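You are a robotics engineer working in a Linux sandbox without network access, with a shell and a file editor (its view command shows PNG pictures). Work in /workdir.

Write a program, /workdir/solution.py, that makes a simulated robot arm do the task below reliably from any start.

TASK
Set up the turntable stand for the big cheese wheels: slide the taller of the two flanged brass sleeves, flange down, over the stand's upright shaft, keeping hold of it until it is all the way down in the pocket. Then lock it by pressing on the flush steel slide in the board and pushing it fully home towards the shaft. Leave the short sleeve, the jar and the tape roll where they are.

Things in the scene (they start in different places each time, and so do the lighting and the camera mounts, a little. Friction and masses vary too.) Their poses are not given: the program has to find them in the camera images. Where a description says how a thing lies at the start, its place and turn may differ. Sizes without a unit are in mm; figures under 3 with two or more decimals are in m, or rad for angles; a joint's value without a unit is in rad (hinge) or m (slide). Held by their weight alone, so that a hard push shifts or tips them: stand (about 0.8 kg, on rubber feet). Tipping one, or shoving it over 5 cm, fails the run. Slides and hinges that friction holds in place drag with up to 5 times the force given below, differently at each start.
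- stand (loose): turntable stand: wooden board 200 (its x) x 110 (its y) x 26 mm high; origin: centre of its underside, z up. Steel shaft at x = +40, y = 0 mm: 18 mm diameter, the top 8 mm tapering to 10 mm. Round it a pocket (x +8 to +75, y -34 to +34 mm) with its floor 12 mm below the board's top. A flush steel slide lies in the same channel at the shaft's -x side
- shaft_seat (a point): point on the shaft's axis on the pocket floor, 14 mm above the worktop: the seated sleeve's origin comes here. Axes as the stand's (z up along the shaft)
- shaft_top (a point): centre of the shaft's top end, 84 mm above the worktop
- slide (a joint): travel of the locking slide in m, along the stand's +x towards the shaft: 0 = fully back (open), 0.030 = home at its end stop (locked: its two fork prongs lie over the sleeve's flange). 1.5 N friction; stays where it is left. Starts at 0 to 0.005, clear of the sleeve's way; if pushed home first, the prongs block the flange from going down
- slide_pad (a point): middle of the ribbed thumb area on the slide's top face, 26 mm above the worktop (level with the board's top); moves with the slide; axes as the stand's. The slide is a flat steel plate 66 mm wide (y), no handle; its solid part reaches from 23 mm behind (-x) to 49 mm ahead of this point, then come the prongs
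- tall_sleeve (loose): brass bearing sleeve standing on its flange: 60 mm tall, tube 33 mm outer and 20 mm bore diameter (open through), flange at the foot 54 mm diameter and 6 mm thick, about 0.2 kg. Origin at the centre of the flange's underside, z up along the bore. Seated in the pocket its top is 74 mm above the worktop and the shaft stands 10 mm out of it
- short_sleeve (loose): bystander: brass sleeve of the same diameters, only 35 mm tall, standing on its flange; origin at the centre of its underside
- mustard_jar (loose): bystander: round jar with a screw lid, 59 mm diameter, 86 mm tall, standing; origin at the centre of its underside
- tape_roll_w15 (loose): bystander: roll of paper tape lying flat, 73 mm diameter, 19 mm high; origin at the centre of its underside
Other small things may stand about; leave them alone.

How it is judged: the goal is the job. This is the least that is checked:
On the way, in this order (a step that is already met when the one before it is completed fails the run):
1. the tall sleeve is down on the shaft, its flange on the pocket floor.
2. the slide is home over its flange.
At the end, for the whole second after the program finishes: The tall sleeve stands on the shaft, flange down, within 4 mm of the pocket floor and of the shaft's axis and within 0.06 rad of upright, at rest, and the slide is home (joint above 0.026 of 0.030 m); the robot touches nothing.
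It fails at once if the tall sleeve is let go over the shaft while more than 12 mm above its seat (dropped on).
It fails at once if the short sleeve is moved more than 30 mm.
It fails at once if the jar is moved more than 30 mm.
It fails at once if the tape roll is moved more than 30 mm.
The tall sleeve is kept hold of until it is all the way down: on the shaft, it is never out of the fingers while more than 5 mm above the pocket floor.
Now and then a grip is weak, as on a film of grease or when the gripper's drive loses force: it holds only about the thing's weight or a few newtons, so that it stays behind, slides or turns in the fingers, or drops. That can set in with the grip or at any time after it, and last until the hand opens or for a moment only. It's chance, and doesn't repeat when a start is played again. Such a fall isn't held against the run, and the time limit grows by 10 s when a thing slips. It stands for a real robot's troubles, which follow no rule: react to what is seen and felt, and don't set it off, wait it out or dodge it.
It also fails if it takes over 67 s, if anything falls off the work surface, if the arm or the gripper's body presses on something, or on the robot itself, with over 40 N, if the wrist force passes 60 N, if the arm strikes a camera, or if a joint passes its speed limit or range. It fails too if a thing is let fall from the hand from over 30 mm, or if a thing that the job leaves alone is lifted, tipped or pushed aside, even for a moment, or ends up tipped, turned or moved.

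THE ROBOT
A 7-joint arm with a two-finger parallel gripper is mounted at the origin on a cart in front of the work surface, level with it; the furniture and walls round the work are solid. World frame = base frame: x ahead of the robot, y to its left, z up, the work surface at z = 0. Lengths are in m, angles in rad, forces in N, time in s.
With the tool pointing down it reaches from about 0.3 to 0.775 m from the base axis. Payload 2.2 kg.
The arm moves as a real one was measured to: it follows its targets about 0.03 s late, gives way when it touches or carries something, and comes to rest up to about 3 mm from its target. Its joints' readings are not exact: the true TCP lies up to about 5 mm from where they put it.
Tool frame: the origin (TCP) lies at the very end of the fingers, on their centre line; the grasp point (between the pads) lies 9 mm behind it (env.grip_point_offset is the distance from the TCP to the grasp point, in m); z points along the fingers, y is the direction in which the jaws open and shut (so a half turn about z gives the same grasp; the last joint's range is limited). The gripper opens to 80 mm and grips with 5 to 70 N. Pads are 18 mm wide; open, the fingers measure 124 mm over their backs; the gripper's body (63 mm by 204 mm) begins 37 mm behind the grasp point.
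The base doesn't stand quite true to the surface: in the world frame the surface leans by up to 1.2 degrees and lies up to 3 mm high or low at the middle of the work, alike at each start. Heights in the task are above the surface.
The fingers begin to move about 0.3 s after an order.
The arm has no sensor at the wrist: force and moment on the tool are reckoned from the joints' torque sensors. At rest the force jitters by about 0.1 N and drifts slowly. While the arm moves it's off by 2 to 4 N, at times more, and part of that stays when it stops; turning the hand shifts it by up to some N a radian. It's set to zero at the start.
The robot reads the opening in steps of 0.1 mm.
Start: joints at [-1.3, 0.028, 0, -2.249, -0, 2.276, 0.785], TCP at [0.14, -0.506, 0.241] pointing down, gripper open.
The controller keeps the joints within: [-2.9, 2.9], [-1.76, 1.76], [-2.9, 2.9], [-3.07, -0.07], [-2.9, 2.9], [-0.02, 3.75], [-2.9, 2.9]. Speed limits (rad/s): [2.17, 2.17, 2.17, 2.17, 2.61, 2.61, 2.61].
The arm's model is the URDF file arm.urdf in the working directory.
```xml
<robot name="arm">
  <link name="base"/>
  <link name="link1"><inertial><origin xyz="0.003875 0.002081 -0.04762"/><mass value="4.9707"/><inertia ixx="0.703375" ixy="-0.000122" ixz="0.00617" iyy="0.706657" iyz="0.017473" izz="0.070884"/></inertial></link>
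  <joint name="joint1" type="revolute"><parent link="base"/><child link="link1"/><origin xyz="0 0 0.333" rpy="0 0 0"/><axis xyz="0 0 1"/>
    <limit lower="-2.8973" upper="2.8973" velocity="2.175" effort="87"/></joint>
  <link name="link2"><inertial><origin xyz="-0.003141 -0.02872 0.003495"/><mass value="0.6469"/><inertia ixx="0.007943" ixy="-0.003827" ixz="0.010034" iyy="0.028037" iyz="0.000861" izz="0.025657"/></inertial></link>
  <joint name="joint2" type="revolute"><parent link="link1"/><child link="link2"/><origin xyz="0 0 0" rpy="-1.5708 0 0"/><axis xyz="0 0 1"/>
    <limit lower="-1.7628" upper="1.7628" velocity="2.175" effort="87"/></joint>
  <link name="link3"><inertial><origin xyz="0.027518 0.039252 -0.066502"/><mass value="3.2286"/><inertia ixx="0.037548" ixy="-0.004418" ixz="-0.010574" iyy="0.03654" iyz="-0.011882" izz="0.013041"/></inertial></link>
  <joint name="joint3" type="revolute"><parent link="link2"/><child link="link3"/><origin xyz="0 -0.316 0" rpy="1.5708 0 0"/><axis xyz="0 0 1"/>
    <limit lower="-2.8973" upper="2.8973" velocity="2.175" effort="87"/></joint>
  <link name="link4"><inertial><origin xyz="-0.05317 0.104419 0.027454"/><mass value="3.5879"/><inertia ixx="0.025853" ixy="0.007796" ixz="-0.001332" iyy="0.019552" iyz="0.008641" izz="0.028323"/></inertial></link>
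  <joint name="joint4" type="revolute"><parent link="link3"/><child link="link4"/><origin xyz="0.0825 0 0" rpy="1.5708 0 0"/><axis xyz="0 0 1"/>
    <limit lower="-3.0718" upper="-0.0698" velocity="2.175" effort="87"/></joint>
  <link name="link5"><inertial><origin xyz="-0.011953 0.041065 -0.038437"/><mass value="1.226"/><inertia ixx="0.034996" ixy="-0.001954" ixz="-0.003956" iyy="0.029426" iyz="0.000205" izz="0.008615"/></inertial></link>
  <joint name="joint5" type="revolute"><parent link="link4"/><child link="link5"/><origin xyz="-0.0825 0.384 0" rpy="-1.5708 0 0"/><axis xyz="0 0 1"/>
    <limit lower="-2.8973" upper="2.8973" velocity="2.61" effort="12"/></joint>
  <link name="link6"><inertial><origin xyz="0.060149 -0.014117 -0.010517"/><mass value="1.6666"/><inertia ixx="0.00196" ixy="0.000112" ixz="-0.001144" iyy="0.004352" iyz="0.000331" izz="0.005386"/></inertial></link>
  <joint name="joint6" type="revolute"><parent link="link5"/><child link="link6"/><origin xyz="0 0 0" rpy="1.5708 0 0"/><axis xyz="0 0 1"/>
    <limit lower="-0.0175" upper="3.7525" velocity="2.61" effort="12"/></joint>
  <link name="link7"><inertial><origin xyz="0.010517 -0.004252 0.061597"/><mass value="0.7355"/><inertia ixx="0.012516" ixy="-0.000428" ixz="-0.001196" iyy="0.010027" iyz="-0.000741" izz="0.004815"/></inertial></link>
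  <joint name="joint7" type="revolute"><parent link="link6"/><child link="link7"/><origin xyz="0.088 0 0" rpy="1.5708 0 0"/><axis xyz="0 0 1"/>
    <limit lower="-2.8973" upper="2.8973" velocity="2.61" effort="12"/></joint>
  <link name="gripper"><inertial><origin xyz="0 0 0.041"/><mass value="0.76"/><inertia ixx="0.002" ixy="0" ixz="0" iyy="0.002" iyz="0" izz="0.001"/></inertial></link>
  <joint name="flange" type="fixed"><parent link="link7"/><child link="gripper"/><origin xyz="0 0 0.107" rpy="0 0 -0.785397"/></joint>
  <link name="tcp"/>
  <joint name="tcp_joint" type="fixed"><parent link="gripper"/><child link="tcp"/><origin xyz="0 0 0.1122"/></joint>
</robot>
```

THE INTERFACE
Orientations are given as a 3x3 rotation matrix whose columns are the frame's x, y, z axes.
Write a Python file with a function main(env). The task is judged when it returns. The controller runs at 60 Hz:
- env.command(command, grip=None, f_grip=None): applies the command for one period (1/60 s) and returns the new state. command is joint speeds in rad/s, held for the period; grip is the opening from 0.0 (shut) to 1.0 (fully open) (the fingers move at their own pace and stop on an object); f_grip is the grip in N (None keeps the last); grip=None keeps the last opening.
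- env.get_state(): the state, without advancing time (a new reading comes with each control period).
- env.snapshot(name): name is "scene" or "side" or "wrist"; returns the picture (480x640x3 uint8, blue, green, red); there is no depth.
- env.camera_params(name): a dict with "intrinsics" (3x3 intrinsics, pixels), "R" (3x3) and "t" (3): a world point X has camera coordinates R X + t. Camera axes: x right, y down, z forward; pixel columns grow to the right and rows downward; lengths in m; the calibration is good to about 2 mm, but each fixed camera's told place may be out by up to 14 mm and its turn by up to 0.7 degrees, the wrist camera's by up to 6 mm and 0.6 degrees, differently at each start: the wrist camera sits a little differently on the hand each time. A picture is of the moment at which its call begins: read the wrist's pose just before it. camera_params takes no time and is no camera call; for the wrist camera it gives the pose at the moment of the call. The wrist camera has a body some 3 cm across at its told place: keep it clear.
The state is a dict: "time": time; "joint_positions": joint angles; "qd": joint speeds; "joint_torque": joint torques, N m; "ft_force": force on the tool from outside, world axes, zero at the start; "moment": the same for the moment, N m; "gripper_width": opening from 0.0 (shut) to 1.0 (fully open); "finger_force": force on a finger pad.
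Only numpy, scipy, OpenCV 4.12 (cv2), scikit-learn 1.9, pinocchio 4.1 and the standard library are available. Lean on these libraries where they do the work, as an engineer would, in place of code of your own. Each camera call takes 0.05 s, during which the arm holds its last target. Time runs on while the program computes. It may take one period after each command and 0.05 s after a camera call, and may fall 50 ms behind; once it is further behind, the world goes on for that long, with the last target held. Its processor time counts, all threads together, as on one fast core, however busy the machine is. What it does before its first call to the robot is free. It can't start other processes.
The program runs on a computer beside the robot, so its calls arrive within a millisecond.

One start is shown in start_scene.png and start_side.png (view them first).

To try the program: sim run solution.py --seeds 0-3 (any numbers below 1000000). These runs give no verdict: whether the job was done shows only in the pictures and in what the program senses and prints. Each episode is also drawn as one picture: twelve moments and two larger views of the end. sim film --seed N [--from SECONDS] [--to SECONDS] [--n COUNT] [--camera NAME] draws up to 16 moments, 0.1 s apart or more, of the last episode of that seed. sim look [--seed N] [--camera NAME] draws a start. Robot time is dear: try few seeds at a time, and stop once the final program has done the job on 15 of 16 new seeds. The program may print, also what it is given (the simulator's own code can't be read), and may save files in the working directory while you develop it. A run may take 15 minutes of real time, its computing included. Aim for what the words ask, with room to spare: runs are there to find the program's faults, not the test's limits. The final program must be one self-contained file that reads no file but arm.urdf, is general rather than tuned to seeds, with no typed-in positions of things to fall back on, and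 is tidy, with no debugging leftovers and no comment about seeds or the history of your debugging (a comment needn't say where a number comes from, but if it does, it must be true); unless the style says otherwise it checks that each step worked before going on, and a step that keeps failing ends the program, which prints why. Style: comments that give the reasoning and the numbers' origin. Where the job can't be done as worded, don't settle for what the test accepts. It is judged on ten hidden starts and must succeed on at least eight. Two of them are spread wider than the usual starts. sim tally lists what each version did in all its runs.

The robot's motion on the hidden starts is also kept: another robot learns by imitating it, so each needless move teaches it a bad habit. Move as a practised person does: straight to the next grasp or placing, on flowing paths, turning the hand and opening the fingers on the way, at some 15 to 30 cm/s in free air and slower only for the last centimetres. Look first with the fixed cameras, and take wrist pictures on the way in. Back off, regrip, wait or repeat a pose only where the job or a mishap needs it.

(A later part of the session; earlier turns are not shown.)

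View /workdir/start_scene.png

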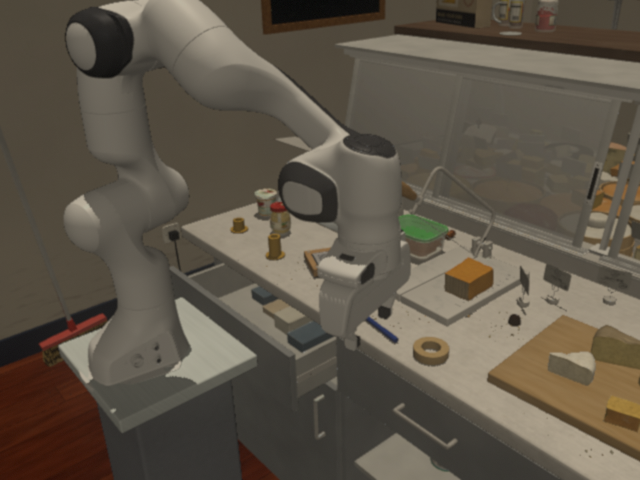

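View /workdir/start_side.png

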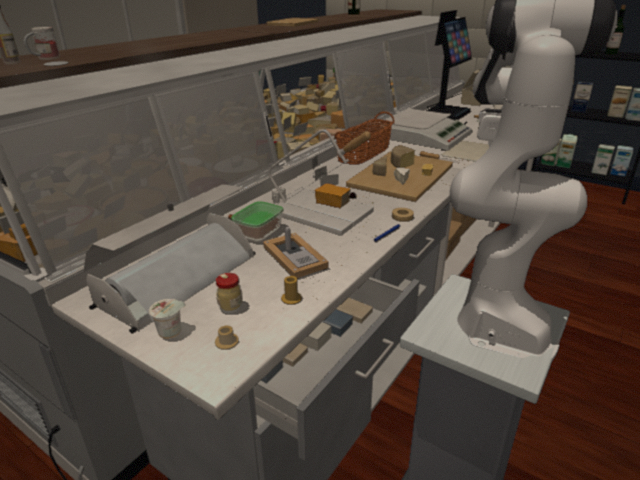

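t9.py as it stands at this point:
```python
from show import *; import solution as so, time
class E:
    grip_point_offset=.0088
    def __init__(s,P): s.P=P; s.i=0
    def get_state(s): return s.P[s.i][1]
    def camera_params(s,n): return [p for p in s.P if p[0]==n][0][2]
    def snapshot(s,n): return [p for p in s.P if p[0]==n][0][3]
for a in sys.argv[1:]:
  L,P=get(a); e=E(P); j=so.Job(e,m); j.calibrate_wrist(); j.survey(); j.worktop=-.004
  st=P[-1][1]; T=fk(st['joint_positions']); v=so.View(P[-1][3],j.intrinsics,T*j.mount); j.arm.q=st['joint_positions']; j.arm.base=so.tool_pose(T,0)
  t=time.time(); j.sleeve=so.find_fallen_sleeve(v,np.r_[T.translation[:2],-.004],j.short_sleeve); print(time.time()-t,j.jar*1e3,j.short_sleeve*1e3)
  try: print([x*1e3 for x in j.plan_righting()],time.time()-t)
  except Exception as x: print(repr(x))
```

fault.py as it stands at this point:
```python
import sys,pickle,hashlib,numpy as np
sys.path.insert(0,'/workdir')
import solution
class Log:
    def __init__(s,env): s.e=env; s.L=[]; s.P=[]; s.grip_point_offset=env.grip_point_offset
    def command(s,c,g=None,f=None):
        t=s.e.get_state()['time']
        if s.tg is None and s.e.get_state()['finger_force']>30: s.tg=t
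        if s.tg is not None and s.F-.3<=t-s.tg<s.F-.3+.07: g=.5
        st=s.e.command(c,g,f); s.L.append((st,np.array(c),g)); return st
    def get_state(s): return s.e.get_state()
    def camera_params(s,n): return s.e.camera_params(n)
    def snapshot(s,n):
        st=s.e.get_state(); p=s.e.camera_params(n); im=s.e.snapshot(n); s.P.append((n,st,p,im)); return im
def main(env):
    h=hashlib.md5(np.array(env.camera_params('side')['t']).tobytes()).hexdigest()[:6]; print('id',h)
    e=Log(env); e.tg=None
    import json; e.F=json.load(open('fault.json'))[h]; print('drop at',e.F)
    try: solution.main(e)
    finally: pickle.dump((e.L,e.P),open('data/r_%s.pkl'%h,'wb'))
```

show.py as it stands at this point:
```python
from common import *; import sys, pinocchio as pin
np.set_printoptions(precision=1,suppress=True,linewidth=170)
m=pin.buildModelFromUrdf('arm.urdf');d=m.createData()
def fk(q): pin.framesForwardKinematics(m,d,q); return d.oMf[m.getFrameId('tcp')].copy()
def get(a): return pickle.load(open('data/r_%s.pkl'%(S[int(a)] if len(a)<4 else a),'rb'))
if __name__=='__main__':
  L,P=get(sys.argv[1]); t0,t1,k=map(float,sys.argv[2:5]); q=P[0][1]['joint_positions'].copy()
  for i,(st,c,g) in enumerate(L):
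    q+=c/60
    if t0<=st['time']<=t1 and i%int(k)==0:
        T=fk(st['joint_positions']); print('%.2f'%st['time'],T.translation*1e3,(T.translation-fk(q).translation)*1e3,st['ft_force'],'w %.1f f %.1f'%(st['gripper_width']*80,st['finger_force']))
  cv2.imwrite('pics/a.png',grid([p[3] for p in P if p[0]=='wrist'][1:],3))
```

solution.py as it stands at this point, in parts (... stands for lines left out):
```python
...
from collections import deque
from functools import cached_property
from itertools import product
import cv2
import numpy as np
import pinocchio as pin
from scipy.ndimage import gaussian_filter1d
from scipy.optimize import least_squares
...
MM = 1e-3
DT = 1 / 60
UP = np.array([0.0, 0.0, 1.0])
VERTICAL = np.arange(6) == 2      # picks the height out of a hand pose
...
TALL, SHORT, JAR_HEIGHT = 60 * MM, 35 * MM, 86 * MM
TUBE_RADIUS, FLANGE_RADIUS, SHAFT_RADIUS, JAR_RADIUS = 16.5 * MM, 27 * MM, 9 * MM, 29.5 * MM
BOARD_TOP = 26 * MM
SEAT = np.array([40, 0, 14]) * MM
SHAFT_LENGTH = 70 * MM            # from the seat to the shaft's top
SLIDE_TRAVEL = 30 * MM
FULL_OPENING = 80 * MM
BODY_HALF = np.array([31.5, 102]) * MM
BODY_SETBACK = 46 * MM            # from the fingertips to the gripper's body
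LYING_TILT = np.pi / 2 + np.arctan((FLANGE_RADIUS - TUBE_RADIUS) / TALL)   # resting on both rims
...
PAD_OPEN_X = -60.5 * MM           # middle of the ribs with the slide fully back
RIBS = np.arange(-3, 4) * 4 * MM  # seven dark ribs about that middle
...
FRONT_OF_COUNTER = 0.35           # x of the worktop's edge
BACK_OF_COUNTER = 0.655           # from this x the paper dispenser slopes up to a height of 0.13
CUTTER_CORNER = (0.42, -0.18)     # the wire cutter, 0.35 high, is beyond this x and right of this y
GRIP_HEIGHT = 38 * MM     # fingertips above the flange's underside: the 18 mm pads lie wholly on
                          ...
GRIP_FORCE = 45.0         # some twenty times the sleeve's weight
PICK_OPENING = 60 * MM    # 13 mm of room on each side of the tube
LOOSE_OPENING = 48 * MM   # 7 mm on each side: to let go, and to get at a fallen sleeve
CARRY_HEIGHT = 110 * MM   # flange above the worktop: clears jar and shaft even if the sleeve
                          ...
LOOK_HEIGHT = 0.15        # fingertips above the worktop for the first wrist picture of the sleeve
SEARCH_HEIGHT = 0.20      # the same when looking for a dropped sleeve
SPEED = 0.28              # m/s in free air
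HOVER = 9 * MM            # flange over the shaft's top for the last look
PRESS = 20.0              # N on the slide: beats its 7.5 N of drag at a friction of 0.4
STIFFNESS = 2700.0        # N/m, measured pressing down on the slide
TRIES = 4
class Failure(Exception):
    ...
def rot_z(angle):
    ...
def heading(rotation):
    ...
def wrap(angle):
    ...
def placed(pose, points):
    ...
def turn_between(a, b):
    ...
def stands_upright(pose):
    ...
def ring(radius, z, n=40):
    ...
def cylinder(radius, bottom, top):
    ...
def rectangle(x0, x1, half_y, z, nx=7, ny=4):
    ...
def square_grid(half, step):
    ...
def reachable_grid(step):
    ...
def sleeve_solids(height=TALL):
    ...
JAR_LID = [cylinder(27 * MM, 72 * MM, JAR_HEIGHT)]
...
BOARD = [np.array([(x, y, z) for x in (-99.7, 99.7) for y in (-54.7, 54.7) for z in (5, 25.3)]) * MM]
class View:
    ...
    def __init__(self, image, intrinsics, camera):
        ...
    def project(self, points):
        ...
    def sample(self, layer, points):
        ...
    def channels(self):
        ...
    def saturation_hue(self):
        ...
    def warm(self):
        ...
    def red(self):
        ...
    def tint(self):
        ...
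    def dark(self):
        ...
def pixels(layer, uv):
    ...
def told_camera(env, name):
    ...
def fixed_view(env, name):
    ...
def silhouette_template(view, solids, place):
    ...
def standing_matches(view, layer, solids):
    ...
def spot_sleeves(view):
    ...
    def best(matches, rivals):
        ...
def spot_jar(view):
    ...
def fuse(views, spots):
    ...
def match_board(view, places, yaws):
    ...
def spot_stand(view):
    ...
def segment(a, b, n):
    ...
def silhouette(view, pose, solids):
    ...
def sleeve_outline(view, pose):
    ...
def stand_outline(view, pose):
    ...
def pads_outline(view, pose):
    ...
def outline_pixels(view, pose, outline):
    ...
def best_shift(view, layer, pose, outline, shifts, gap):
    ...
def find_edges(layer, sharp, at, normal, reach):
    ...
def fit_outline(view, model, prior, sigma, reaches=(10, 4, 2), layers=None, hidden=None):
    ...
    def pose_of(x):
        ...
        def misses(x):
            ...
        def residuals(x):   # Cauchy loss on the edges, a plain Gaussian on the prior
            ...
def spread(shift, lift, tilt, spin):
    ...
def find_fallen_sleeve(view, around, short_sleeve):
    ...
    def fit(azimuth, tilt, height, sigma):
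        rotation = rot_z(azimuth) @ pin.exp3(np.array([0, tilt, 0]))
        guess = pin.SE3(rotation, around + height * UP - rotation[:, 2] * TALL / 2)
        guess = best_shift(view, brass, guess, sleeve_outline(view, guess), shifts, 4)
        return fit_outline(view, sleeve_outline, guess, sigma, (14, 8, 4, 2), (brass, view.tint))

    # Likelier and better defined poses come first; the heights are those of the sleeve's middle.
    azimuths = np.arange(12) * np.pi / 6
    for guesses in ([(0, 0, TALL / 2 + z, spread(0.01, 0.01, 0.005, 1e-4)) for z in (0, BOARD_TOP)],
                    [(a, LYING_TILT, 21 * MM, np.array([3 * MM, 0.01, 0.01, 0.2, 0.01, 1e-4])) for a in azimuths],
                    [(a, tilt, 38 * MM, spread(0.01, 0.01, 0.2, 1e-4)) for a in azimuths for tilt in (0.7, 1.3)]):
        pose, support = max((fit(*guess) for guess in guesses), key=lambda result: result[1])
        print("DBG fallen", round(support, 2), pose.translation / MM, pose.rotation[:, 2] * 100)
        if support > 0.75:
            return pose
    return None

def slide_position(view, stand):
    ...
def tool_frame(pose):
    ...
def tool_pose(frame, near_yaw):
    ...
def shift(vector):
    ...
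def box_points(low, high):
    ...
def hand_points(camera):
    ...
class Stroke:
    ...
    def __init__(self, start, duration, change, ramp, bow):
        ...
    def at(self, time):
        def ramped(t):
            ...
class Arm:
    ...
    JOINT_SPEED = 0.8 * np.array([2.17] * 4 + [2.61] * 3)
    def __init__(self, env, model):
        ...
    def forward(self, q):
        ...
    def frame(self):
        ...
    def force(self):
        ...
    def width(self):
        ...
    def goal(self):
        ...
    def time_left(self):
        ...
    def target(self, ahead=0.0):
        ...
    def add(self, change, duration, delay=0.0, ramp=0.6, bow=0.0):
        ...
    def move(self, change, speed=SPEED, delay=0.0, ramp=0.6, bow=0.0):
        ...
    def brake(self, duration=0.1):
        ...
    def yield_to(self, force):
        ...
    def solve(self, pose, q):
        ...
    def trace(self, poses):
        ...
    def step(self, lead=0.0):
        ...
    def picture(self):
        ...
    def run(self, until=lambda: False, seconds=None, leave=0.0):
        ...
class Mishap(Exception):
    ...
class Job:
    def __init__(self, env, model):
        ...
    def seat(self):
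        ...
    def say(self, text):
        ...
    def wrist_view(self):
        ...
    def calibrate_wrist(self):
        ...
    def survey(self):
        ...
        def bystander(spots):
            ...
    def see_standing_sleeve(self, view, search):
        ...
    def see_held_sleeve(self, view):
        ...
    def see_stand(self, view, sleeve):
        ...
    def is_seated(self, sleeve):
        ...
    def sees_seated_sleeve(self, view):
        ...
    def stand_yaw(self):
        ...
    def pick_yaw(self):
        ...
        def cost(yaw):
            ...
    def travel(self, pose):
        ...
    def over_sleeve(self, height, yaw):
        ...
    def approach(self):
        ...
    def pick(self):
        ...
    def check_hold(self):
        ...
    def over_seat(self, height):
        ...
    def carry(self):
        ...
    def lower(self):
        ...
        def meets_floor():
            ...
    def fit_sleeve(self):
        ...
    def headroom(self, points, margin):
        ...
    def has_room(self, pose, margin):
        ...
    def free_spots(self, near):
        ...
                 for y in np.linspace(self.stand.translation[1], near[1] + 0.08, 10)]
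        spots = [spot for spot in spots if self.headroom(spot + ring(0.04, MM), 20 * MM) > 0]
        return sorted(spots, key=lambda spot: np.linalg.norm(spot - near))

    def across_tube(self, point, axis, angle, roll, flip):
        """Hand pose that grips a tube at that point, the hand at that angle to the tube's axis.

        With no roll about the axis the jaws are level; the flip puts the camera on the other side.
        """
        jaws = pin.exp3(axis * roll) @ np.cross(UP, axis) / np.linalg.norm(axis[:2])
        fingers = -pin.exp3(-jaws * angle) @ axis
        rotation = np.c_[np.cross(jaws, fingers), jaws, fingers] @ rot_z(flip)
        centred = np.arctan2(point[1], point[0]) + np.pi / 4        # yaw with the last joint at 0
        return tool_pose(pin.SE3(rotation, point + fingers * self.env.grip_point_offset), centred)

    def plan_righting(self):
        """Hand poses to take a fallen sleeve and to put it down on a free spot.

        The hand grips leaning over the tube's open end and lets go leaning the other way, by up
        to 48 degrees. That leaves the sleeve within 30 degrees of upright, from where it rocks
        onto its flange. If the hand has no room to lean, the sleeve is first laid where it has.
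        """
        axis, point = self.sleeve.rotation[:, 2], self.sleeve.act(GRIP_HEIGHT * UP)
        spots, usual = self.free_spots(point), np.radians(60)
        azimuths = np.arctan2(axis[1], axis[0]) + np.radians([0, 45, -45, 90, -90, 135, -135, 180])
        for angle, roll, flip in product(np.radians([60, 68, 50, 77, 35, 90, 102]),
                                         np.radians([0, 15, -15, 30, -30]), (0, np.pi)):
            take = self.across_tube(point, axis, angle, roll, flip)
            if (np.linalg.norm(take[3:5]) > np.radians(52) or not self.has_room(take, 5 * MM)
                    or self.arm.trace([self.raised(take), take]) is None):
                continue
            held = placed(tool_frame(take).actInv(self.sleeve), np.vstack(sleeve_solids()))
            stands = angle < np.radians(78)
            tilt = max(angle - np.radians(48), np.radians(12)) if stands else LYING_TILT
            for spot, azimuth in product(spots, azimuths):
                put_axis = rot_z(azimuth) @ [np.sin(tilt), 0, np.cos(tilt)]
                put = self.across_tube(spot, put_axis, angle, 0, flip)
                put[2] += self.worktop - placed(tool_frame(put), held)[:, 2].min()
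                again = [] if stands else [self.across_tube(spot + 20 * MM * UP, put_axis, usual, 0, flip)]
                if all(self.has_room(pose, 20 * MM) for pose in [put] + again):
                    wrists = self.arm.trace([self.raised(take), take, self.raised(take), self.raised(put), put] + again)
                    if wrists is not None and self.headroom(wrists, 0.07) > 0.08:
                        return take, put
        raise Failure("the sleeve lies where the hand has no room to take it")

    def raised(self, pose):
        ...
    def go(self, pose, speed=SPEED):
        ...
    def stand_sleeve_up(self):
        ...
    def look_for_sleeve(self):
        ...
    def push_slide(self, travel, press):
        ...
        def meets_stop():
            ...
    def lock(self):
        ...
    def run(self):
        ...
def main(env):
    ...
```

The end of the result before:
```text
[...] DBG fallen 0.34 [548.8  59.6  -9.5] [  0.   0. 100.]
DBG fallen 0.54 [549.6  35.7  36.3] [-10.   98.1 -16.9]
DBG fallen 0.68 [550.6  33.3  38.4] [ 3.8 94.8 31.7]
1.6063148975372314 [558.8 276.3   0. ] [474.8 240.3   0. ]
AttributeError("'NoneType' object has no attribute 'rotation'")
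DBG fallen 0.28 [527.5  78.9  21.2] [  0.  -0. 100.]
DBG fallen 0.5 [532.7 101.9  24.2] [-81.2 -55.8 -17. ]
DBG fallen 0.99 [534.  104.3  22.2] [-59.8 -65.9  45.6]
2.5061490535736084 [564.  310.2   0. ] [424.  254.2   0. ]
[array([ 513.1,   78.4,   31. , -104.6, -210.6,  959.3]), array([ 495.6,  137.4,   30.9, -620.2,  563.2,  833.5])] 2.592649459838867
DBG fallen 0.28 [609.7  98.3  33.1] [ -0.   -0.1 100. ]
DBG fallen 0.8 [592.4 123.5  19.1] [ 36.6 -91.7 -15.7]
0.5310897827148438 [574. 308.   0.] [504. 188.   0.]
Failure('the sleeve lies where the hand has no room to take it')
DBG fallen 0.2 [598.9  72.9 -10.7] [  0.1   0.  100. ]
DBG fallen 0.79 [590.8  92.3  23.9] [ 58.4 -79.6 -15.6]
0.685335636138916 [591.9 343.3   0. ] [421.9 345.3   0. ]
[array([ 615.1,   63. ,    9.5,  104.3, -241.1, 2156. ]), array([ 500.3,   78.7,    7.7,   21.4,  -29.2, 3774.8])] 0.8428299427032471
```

```bash
cd /workdir; python - <<'E'
s=open('solution.py').read()
def rep(a,b):
    global s
    assert s.count(a)==1,a
    s=s.replace(a,b)
rep("point + fingers * self.env.grip_point_offset), centred)","point + fingers * 5 * MM), centred)")
rep("With no roll about the axis the jaws are level; the flip puts the camera on the other side.\n","With no roll about the axis the jaws are level; the flip puts the camera on the other side.\n        The fingertips go only 5 mm past the axis, to stay off the worktop.\n")
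rep("np.radians([0, 15, -15, 30, -30])","np.radians([0, 12, -12, 25, -25])")
rep("""        if support > 0.75:
            return pose
    return None
""","""        if support > 0.75:
            return pose
    return pose if support > 0.62 else None     # propped on the stand, it is partly hidden
""")
open('solution.py','w').write(s)
E
python t9.py 2 4 6 7 13 16 17 | grep -v DBG; sim run fault.py --seeds 4,7,13,16,17 > /tmp/o.txt;  grep -vE 'printed|DBG (mount|sleeve|stand|corr|touch|seat|held)' /tmp/o.txt | sed 's/peaks (forces.*limit)//; s/of it while the program//'
```

```text
0.7551043033599854 [577.  275.9   0. ] [475.  271.9   0. ]
Failure('the sleeve lies where the hand has no room to take it')
0.5283780097961426 [568.7 352.3   0. ] [478.7 240.3   0. ]
[array([ 596.3,  157.7,    9.6,  112.5,  127. , 2416.5]), array([ 499.1,  138.1,   11.6,  -10.4,  172.9, 3201.9])] 0.5990591049194336
0.5035190582275391 [602. 340.   0.] [498. 392.   0.]
[array([ 619.6,  201.6,   13.7, -542.8, -486.7, 1989.5]), array([ 498.4,  243.4,   33.4,  751.7,  369.9, 2028.1])] 0.5998449325561523
1.5679974555969238 [558.8 276.3   0. ] [474.8 240.3   0. ]
Failure('the sleeve lies where the hand has no room to take it')
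1.4470362663269043 [564.  310.2   0. ] [424.  254.2   0. ]
[array([ 512.2,   78.9,   34.6,  -78.1, -173.8,  934. ]), array([496.3, 142.1,  33.4, -40.3, 836.8,  48.1])] 1.4895169734954834
0.5987434387207031 [574. 308.   0.] [504. 188.   0.]
[array([ 607. ,   89.8,    8.3,  222.7, -137.6, 1933.7]), array([ 469.7,  105.6,   11.6,  160.9,   64.2, 1950.4])] 0.6969156265258789
0.5188350677490234 [591.9 343.3   0. ] [421.9 345.3   0. ]
[array([ 613.4,   63.3,   13.1,  248.9,  -78.1, 2187.5]), array([ 499.3,   78. ,   11.6, -102.5,  139.7, 3774.8])] 0.5952870845794678
seed 4: ran (15.58 s, 1.12 s  computed)
  : {'wrist_N': 23.58, 'joint_speed': 0.47}
    id 28c1fd
    drop at 1.5
      6.1 s  DBG grip 32.2 45.0
      7.9 s  the sleeve slipped out of the fingers
    DBG fallen 0.26 [588.7 208.9   2.2] [ -0.    0.1 100. ]
    DBG fallen 0.73 [564.1 214.4  19. ] [ 78.9 -59.4 -15.7]
    DBG fallen 0.86 [563.7 214.5  19.7] [ 79.5 -60.   -9. ]
    DBG fallen 0.21 [588.4 209.1   1.2] [ -0.    0.1 100. ]
    DBG fallen 0.7 [563.7 214.   21.9] [ 79.1 -58.5 -18.2]
    DBG fallen 0.84 [563.7 214.5  19.9] [ 79.3 -60.2  -8.9]
      9.5 s  the sleeve has fallen over; standing it up
      9.5 s  DBG plan [ 592.1  194.1   12.6  525.5  373.1 2540. ] [ 413.   182.2   32.  -506.4 -667.4 2492.5]
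    Stopped: the hand met something while standing the sleeve up
seed 7: ran (17.61 s, 4.83 s  computed)
  : {'wrist_N': 4.64, 'joint_speed': 0.37}
    id 9aeea7
    drop at 2.3
      6.2 s  DBG grip 32.6 45.0
      8.8 s  the sleeve slipped out of the fingers
    DBG fallen 0.35 [535.9  20.5  15.4] [  0.   0. 100.]
    DBG fallen 0.49 [541.2  44.6  17.4] [-60.3 -78.  -17. ]
    DBG fallen 0.63 [522.3  15.4  18.7] [61.6  7.4 78.4]
    DBG fallen 0.38 [533.   19.9   6.2] [ -0.   0. 100.]
    DBG fallen 0.46 [547.3  39.9  18.5] [-73.7 -65.4 -17. ]
    DBG fallen 0.68 [526.   16.4  29.1] [59.2  3.3 80.5]
    DBG fallen 0.31 [536.1  20.3  16.7] [  0.   0. 100.]
    DBG fallen 0.49 [536.6  46.7  15.5] [-50.9 -84.3 -17.3]
    DBG fallen 0.65 [546.   14.4  62.4] [-1.3 51.6 85.7]
    DBG fallen 0.33 [533.2  20.2   7.8] [ -0.1   0.  100. ]
    DBG fallen 0.52 [538.   46.3  16.6] [-52.9 -83.1 -17.2]
    DBG fallen 0.66 [469.3 230.2  16.4] [ 25.2 -38.3  88.9]
    DBG fallen 0.31 [534.4  19.6  12.7] [  0.   0. 100.]
    DBG fallen 0.49 [543.4  43.2  17.8] [-64.6 -74.4 -17. ]
    DBG fallen 0.63 [523.   15.7  22.4] [61.8  6.1 78.4]
    DBG fallen 0.31 [533.6  19.4   7.8] [ -0.   -0.1 100. ]
    DBG fallen 0.5 [541.6  44.1  17.1] [-61.8 -76.7 -17.1]
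    DBG fallen 0.71 [469.9 229.5  17. ] [ 24.9 -37.3  89.4]
    Stopped: the wrist camera does not show the dropped sleeve at rest
seed 13: ran (33.81 s, 2.23 s  computed)
  : {'wrist_N': 24.77, 'joint_speed': 0.45}
    id 8d9157
    drop at 1.9
      6.2 s  DBG grip 33.3 45.2
      8.3 s  the sleeve slipped out of the fingers
    DBG fallen 0.2 [461.9 119.7  -0.7] [  0.  -0. 100.]
    DBG fallen 0.5 [457.5  86.1  27.7] [ 60.1  78.2 -16.6]
    DBG fallen 0.9 [495.7 130.   26.1] [-50.5 -79.8  33. ]
    DBG fallen 0.25 [463.5 119.3  -1.6] [  0.  -0. 100.]
    DBG fallen 0.66 [458.3  85.8  29.2] [ 62.9  76.2 -15.4]
    DBG fallen 0.93 [496.7 129.4  25.6] [-51.1 -79.1  33.5]
     10.1 s  the sleeve has fallen over; standing it up
     10.1 s  DBG plan [477.8 100.1  33.4 153.1 -99.  997.1] [ 468.   137.5   34.4 -703.6  454.7  997.1]
    DBG fallen 1.0 [469.3 138.6  -5.1] [ -0.4   0.  100. ]
     25.3 s  DBG grip 32.1 45.0
     29.3 s  the sleeve is seated
     31.5 s  DBG stop 24.7 drag 1.7
     32.5 s  DBG slide 0.030000000000000023 True
     32.5 s  the slide is home
seed 16: ran (13.77 s, 0.84 s  computed)
  : {'wrist_N': 24.74, 'joint_speed': 0.45}
    id 676ac3
    drop at 1.25
      5.8 s  DBG grip 33.5 45.1
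      7.3 s  the sleeve slipped out of the fingers
    DBG fallen 0.32 [611.5  95.9  29.8] [ -0.  -0. 100.]
    DBG fallen 0.8 [596.6 122.6  19.9] [ 32.3 -93.2 -16.2]
    DBG fallen 0.32 [611.3  95.8  29.6] [ -0.  -0. 100.]
    DBG fallen 0.81 [596.6 122.8  20.2] [ 32.3 -93.2 -16.3]
      8.8 s  the sleeve has fallen over; standing it up
      8.8 s  DBG plan [ 609.6   88.4    9.2  221.4 -145.9 1887.4] [ 499.7  106.5   11.5  163.7   56.8 1904.6]
    Stopped: the hand met something while standing the sleeve up
seed 17: ran (13.73 s, 1.07 s  computed)
  : {'wrist_N': 17.55, 'joint_speed': 0.43}
    id a4c2bc
    drop at 1.1
      4.9 s  DBG grip 33.1 38.9
      6.3 s  the sleeve slipped out of the fingers
    DBG fallen 0.28 [594.2  51.4  -7. ] [  0.   0. 100.]
    DBG fallen 0.81 [574.5  81.3  23. ] [ 58.4 -79.8 -15. ]
    DBG fallen 0.28 [596.   53.3  -7.2] [  0.   0. 100.]
    DBG fallen 0.8 [577.4  82.9  23.8] [ 56.6 -80.6 -17.2]
    DBG fallen 0.28 [596.4  53.5 -12. ] [  0.   0. 100.]
    DBG fallen 0.77 [577.4  82.9  23.8] [ 56.7 -80.6 -17.2]
      8.5 s  the sleeve has fallen over; standing it up
      8.5 s  DBG plan [ 599.3   53.6   12.4  260.1  -74.4 2165.7] [ 499.5   92.8   11.   141.7   99.7 2183.8]
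    Stopped: the hand met something while standing the sleeve up
seed 4 drawn, picture: /workdir/pics/film_82_4.png
seed 7 drawn, picture: /workdir/pics/film_82_7.png
seed 13 drawn, picture: /workdir/pics/film_82_13.png
seed 16 drawn, picture: /workdir/pics/film_82_16.png
seed 17 drawn, picture: /workdir/pics/film_82_17.png
5 run
```

```bash
cd /workdir; for s in 4 16 17; do echo; python show.py $s 11 30 3 | tail -7; done; python -c "
from show import *
a=[cv2.imread('pics/film_82_%d.png'%s)[675:] for s in (4,16,17,7)]
cv2.imwrite('pics/a.png',np.vstack(a))"
```

View /workdir/pics/a.png

```text

13.98 [592.5 193.3 190.1] [ 0.4 -0.7  3.7] [4.  3.2 1.5] w 47.9 f 0.0
14.03 [592.5 193.1 186.6] [ 0.4 -0.9  4.4] [3.5 2.2 2.4] w 47.9 f 0.0
14.08 [592.7 193.1 181.8] [ 0.6 -1.   4.8] [4.2 2.5 2. ] w 47.9 f 0.0
14.13 [592.8 193.1 175.8] [ 0.7 -0.9  4.8] [3.6 3.4 2. ] w 47.9 f 0.0
14.18 [593.  193.5 170. ] [ 0.8 -0.6  5.7] [-7.   3.3 18.8] w 47.9 f 0.0
14.23 [593.2 194.8 168.8] [ 1.   0.7 11.8] [-3.5  3.2 21. ] w 47.9 f 0.0
14.28 [593.2 195.5 168.4] [ 1.1  1.5 14.3] [-4.1  2.2 22.9] w 47.9 f 0.0

12.16 [609.8  87.7 186.6] [ 0.2 -0.8  4.8] [-0.1  4.7  1.8] w 47.9 f 0.0
12.21 [609.8  87.7 181.4] [ 0.2 -0.7  5. ] [-1.7  3.8  1.6] w 47.9 f 0.0
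12.26 [609.7  87.8 175.1] [ 0.1 -0.6  5. ] [0.2 4.5 1.4] w 47.9 f 0.0
12.31 [609.6  87.9 168. ] [ 0.  -0.5  4.8] [-1.4  3.7 -0.2] w 47.9 f 0.0
12.36 [609.5  87.9 160.5] [-0.1 -0.5  4.7] [-1.   3.9  2.1] w 47.9 f 0.0
12.41 [612.4  87.8 158.7] [ 2.9 -0.6 10.3] [-5.7  3.3 18.8] w 47.9 f 0.0
12.46 [614.2  88.  158. ] [ 4.6 -0.4 15.1] [-7.9  1.7 26.8] w 47.9 f 0.0

12.13 [599.6  52.9 184.6] [ 0.2 -0.7  5. ] [ 1.1 -1.9  1.5] w 47.9 f 0.0
12.18 [599.7  52.9 179. ] [ 0.3 -0.7  5.2] [ 1.1 -2.   0.9] w 47.9 f 0.0
12.23 [599.5  53.  172.4] [ 0.2 -0.6  5.1] [ 1.5 -1.9  1.8] w 47.9 f 0.0
12.28 [599.4  53.  165.1] [ 0.1 -0.6  4.8] [ 0.6 -2.1  0.7] w 47.9 f 0.0
12.33 [599.3  53.  157.4] [ 0.  -0.6  4.6] [ 2.1 -2.2  0.9] w 47.9 f 0.0
12.38 [601.9  52.3 153.4] [ 2.6 -1.3  8. ] [ 0.2 -3.8 16.4] w 47.9 f 0.0
12.43 [604.3  51.6 152.1] [ 5.  -2.   9.7] [-3.5 -4.3 19. ] w 47.9 f 0.0
```

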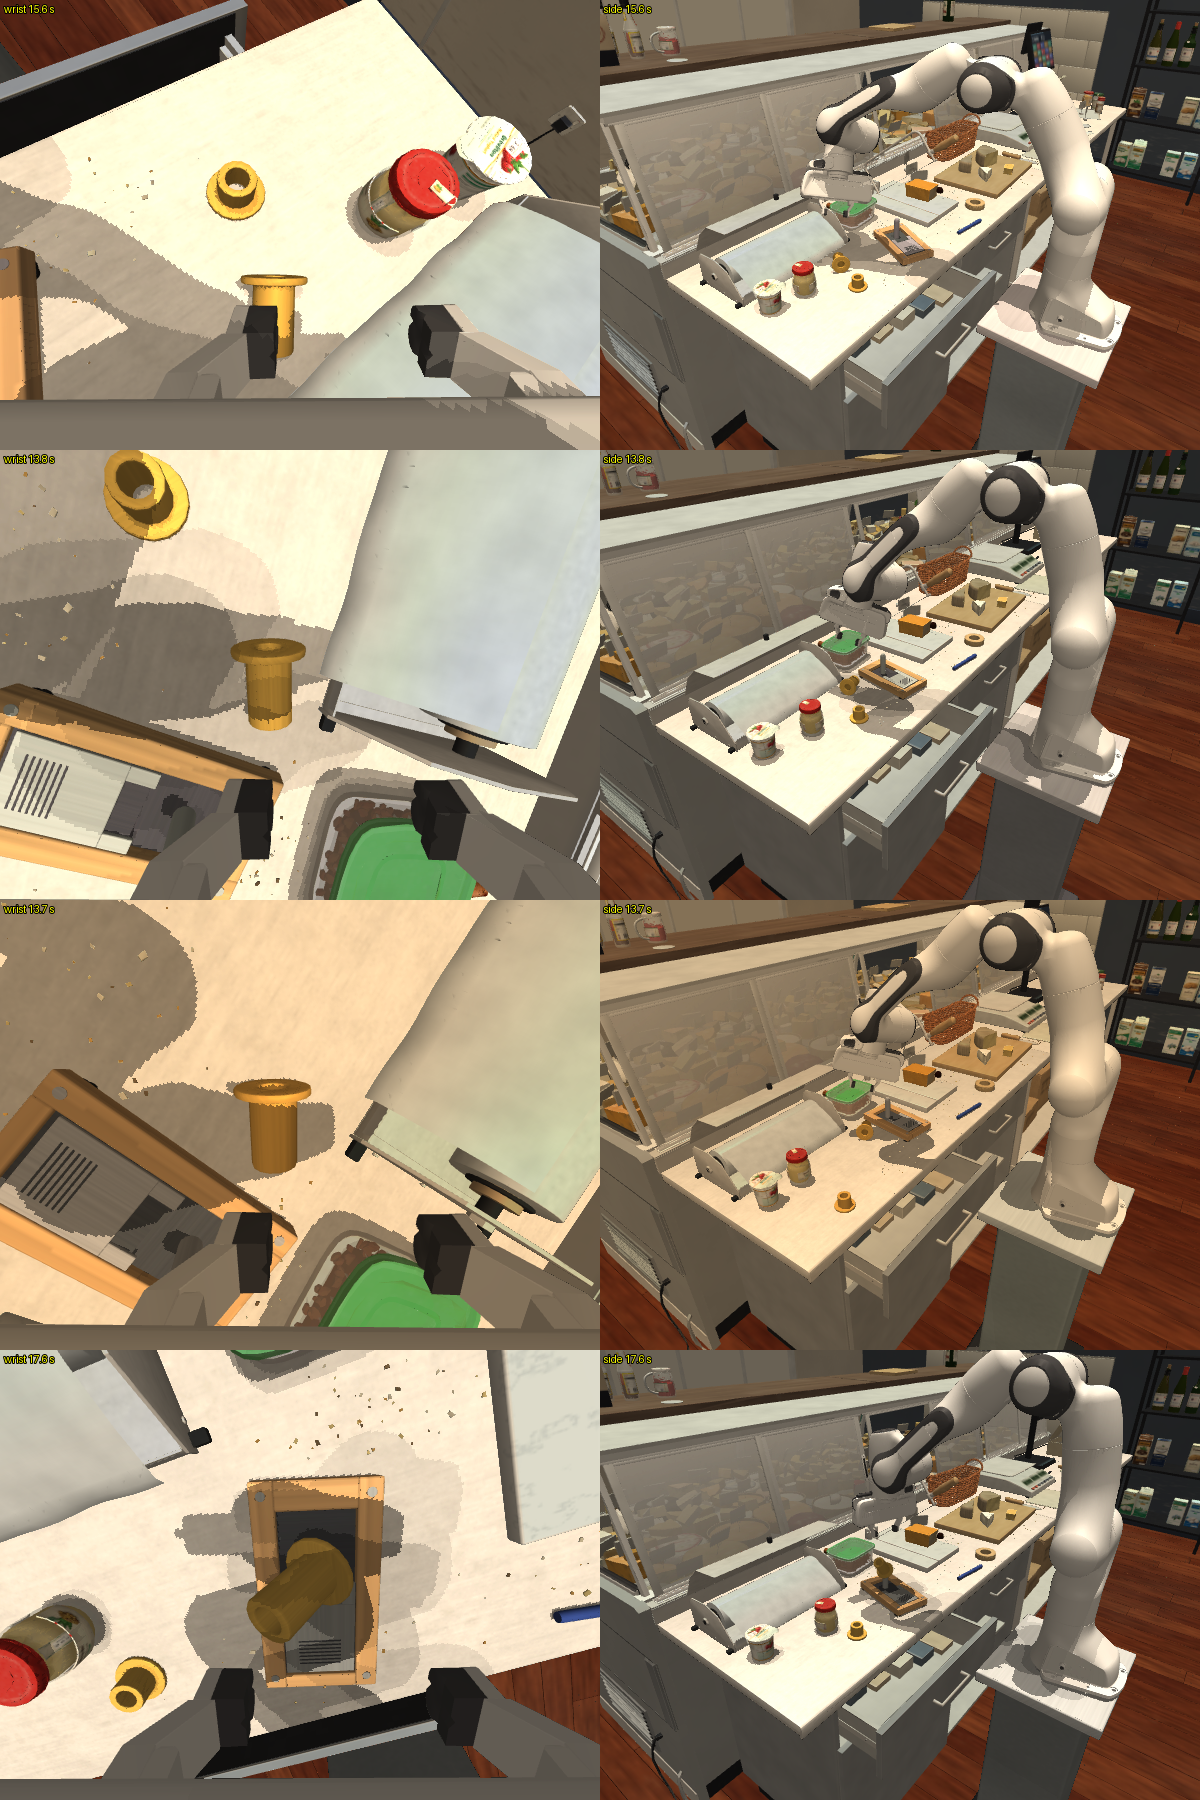

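```bash
cd /workdir; cat > probe.py <<'E'
import sys; sys.path.insert(0,'/workdir')
from solution import *
def main(env):
    np.set_printoptions(precision=3,suppress=True)
    A=Arm(env,pin.buildModelFromUrdf('arm.urdf')); A.opening=0
    def go(*p):
        A.move(np.r_[p[:3],0,0,p[3]]-A.goal); r=A.force
        if A.run(lambda:np.linalg.norm(A.force-r)>14): print('bump',A.frame.translation); raise SystemExit
    def probe(tag,d):
        p=A.goal; A.run(seconds=.2); A.move(shift(np.array(d)),.035,ramp=.2); A.run(seconds=.3); r=A.force
        hit=A.run(lambda:np.linalg.norm(A.force-r)>5); A.brake(.04); print(tag,hit,A.frame.translation,A.force-r); A.move(p-A.goal); A.run()
    h=np.pi/2
    go(.36,0,.2,0); go(.52,.3,.1,h); probe('disp front y.3',[.1,0,0])
    go(.52,.14,.1,h); probe('disp front y.14',[.1,0,0])
    go(.54,-.03,.1,0); go(.70,-.04,.1,0); probe('disp side',[0,.12,0])
    probe('cutter side x.7',[0,-.13,0])
    go(.58,-.05,.1,0); probe('cutter side x.58',[0,-.13,0])
    go(.47,-.05,.1,0); probe('cutter side x.47',[0,-.13,0])
    go(.36,-.05,.1,0); go(.30,-.25,.1,h); probe('cutter front',[.13,0,0])
E
sim run probe.py --seeds 6,20
```

```text
seed 6: ran (41.38 s)
  peaks (forces smoothed over 0.04 s; joint_speed as a share of its limit): {'wrist_N': 7.93, 'joint_speed': 0.54}
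  printed:
    disp front y.3 True [0.587 0.3   0.098] [-3.823  0.175 -3.279]
    disp front y.14 True [0.587 0.14  0.098] [-3.687 -0.081 -3.425]
    disp side True [ 0.701 -0.018  0.1  ] [-0.212 -5.568  0.66 ]
    cutter side x.7 True [ 0.7  -0.13  0.1 ] [-0.924  4.697  1.947]
    cutter side x.58 True [ 0.581 -0.132  0.1  ] [ 2.078  4.545 -0.89 ]
    cutter side x.47 False [ 0.47  -0.168  0.1  ] [-0.005  0.153 -0.423]
    cutter front False [ 0.423 -0.257  0.1  ] [-0.633 -0.276  1.651]
seed 20: ran (41.33 s)
  peaks (forces smoothed over 0.04 s; joint_speed as a share of its limit): {'wrist_N': 7.34, 'joint_speed': 0.54}
  printed:
    disp front y.3 True [0.587 0.3   0.098] [-3.308 -0.158 -4.151]
    disp front y.14 True [0.589 0.14  0.098] [-2.572 -0.686 -4.263]
    disp side True [ 0.701 -0.019  0.1  ] [-1.167 -5.599  0.653]
    cutter side x.7 True [ 0.7  -0.13  0.1 ] [-0.088  4.74   1.614]
    cutter side x.58 True [ 0.581 -0.132  0.1  ] [ 1.268  5.19  -1.434]
    cutter side x.47 False [ 0.47  -0.168  0.1  ] [-0.409 -0.416 -0.644]
    cutter front False [ 0.423 -0.257  0.1  ] [ 0.567  0.039 -0.719]
seed 6 drawn, picture: /workdir/pics/film_84_6.png
seed 20 drawn, picture: /workdir/pics/film_84_20.png
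2 run
```

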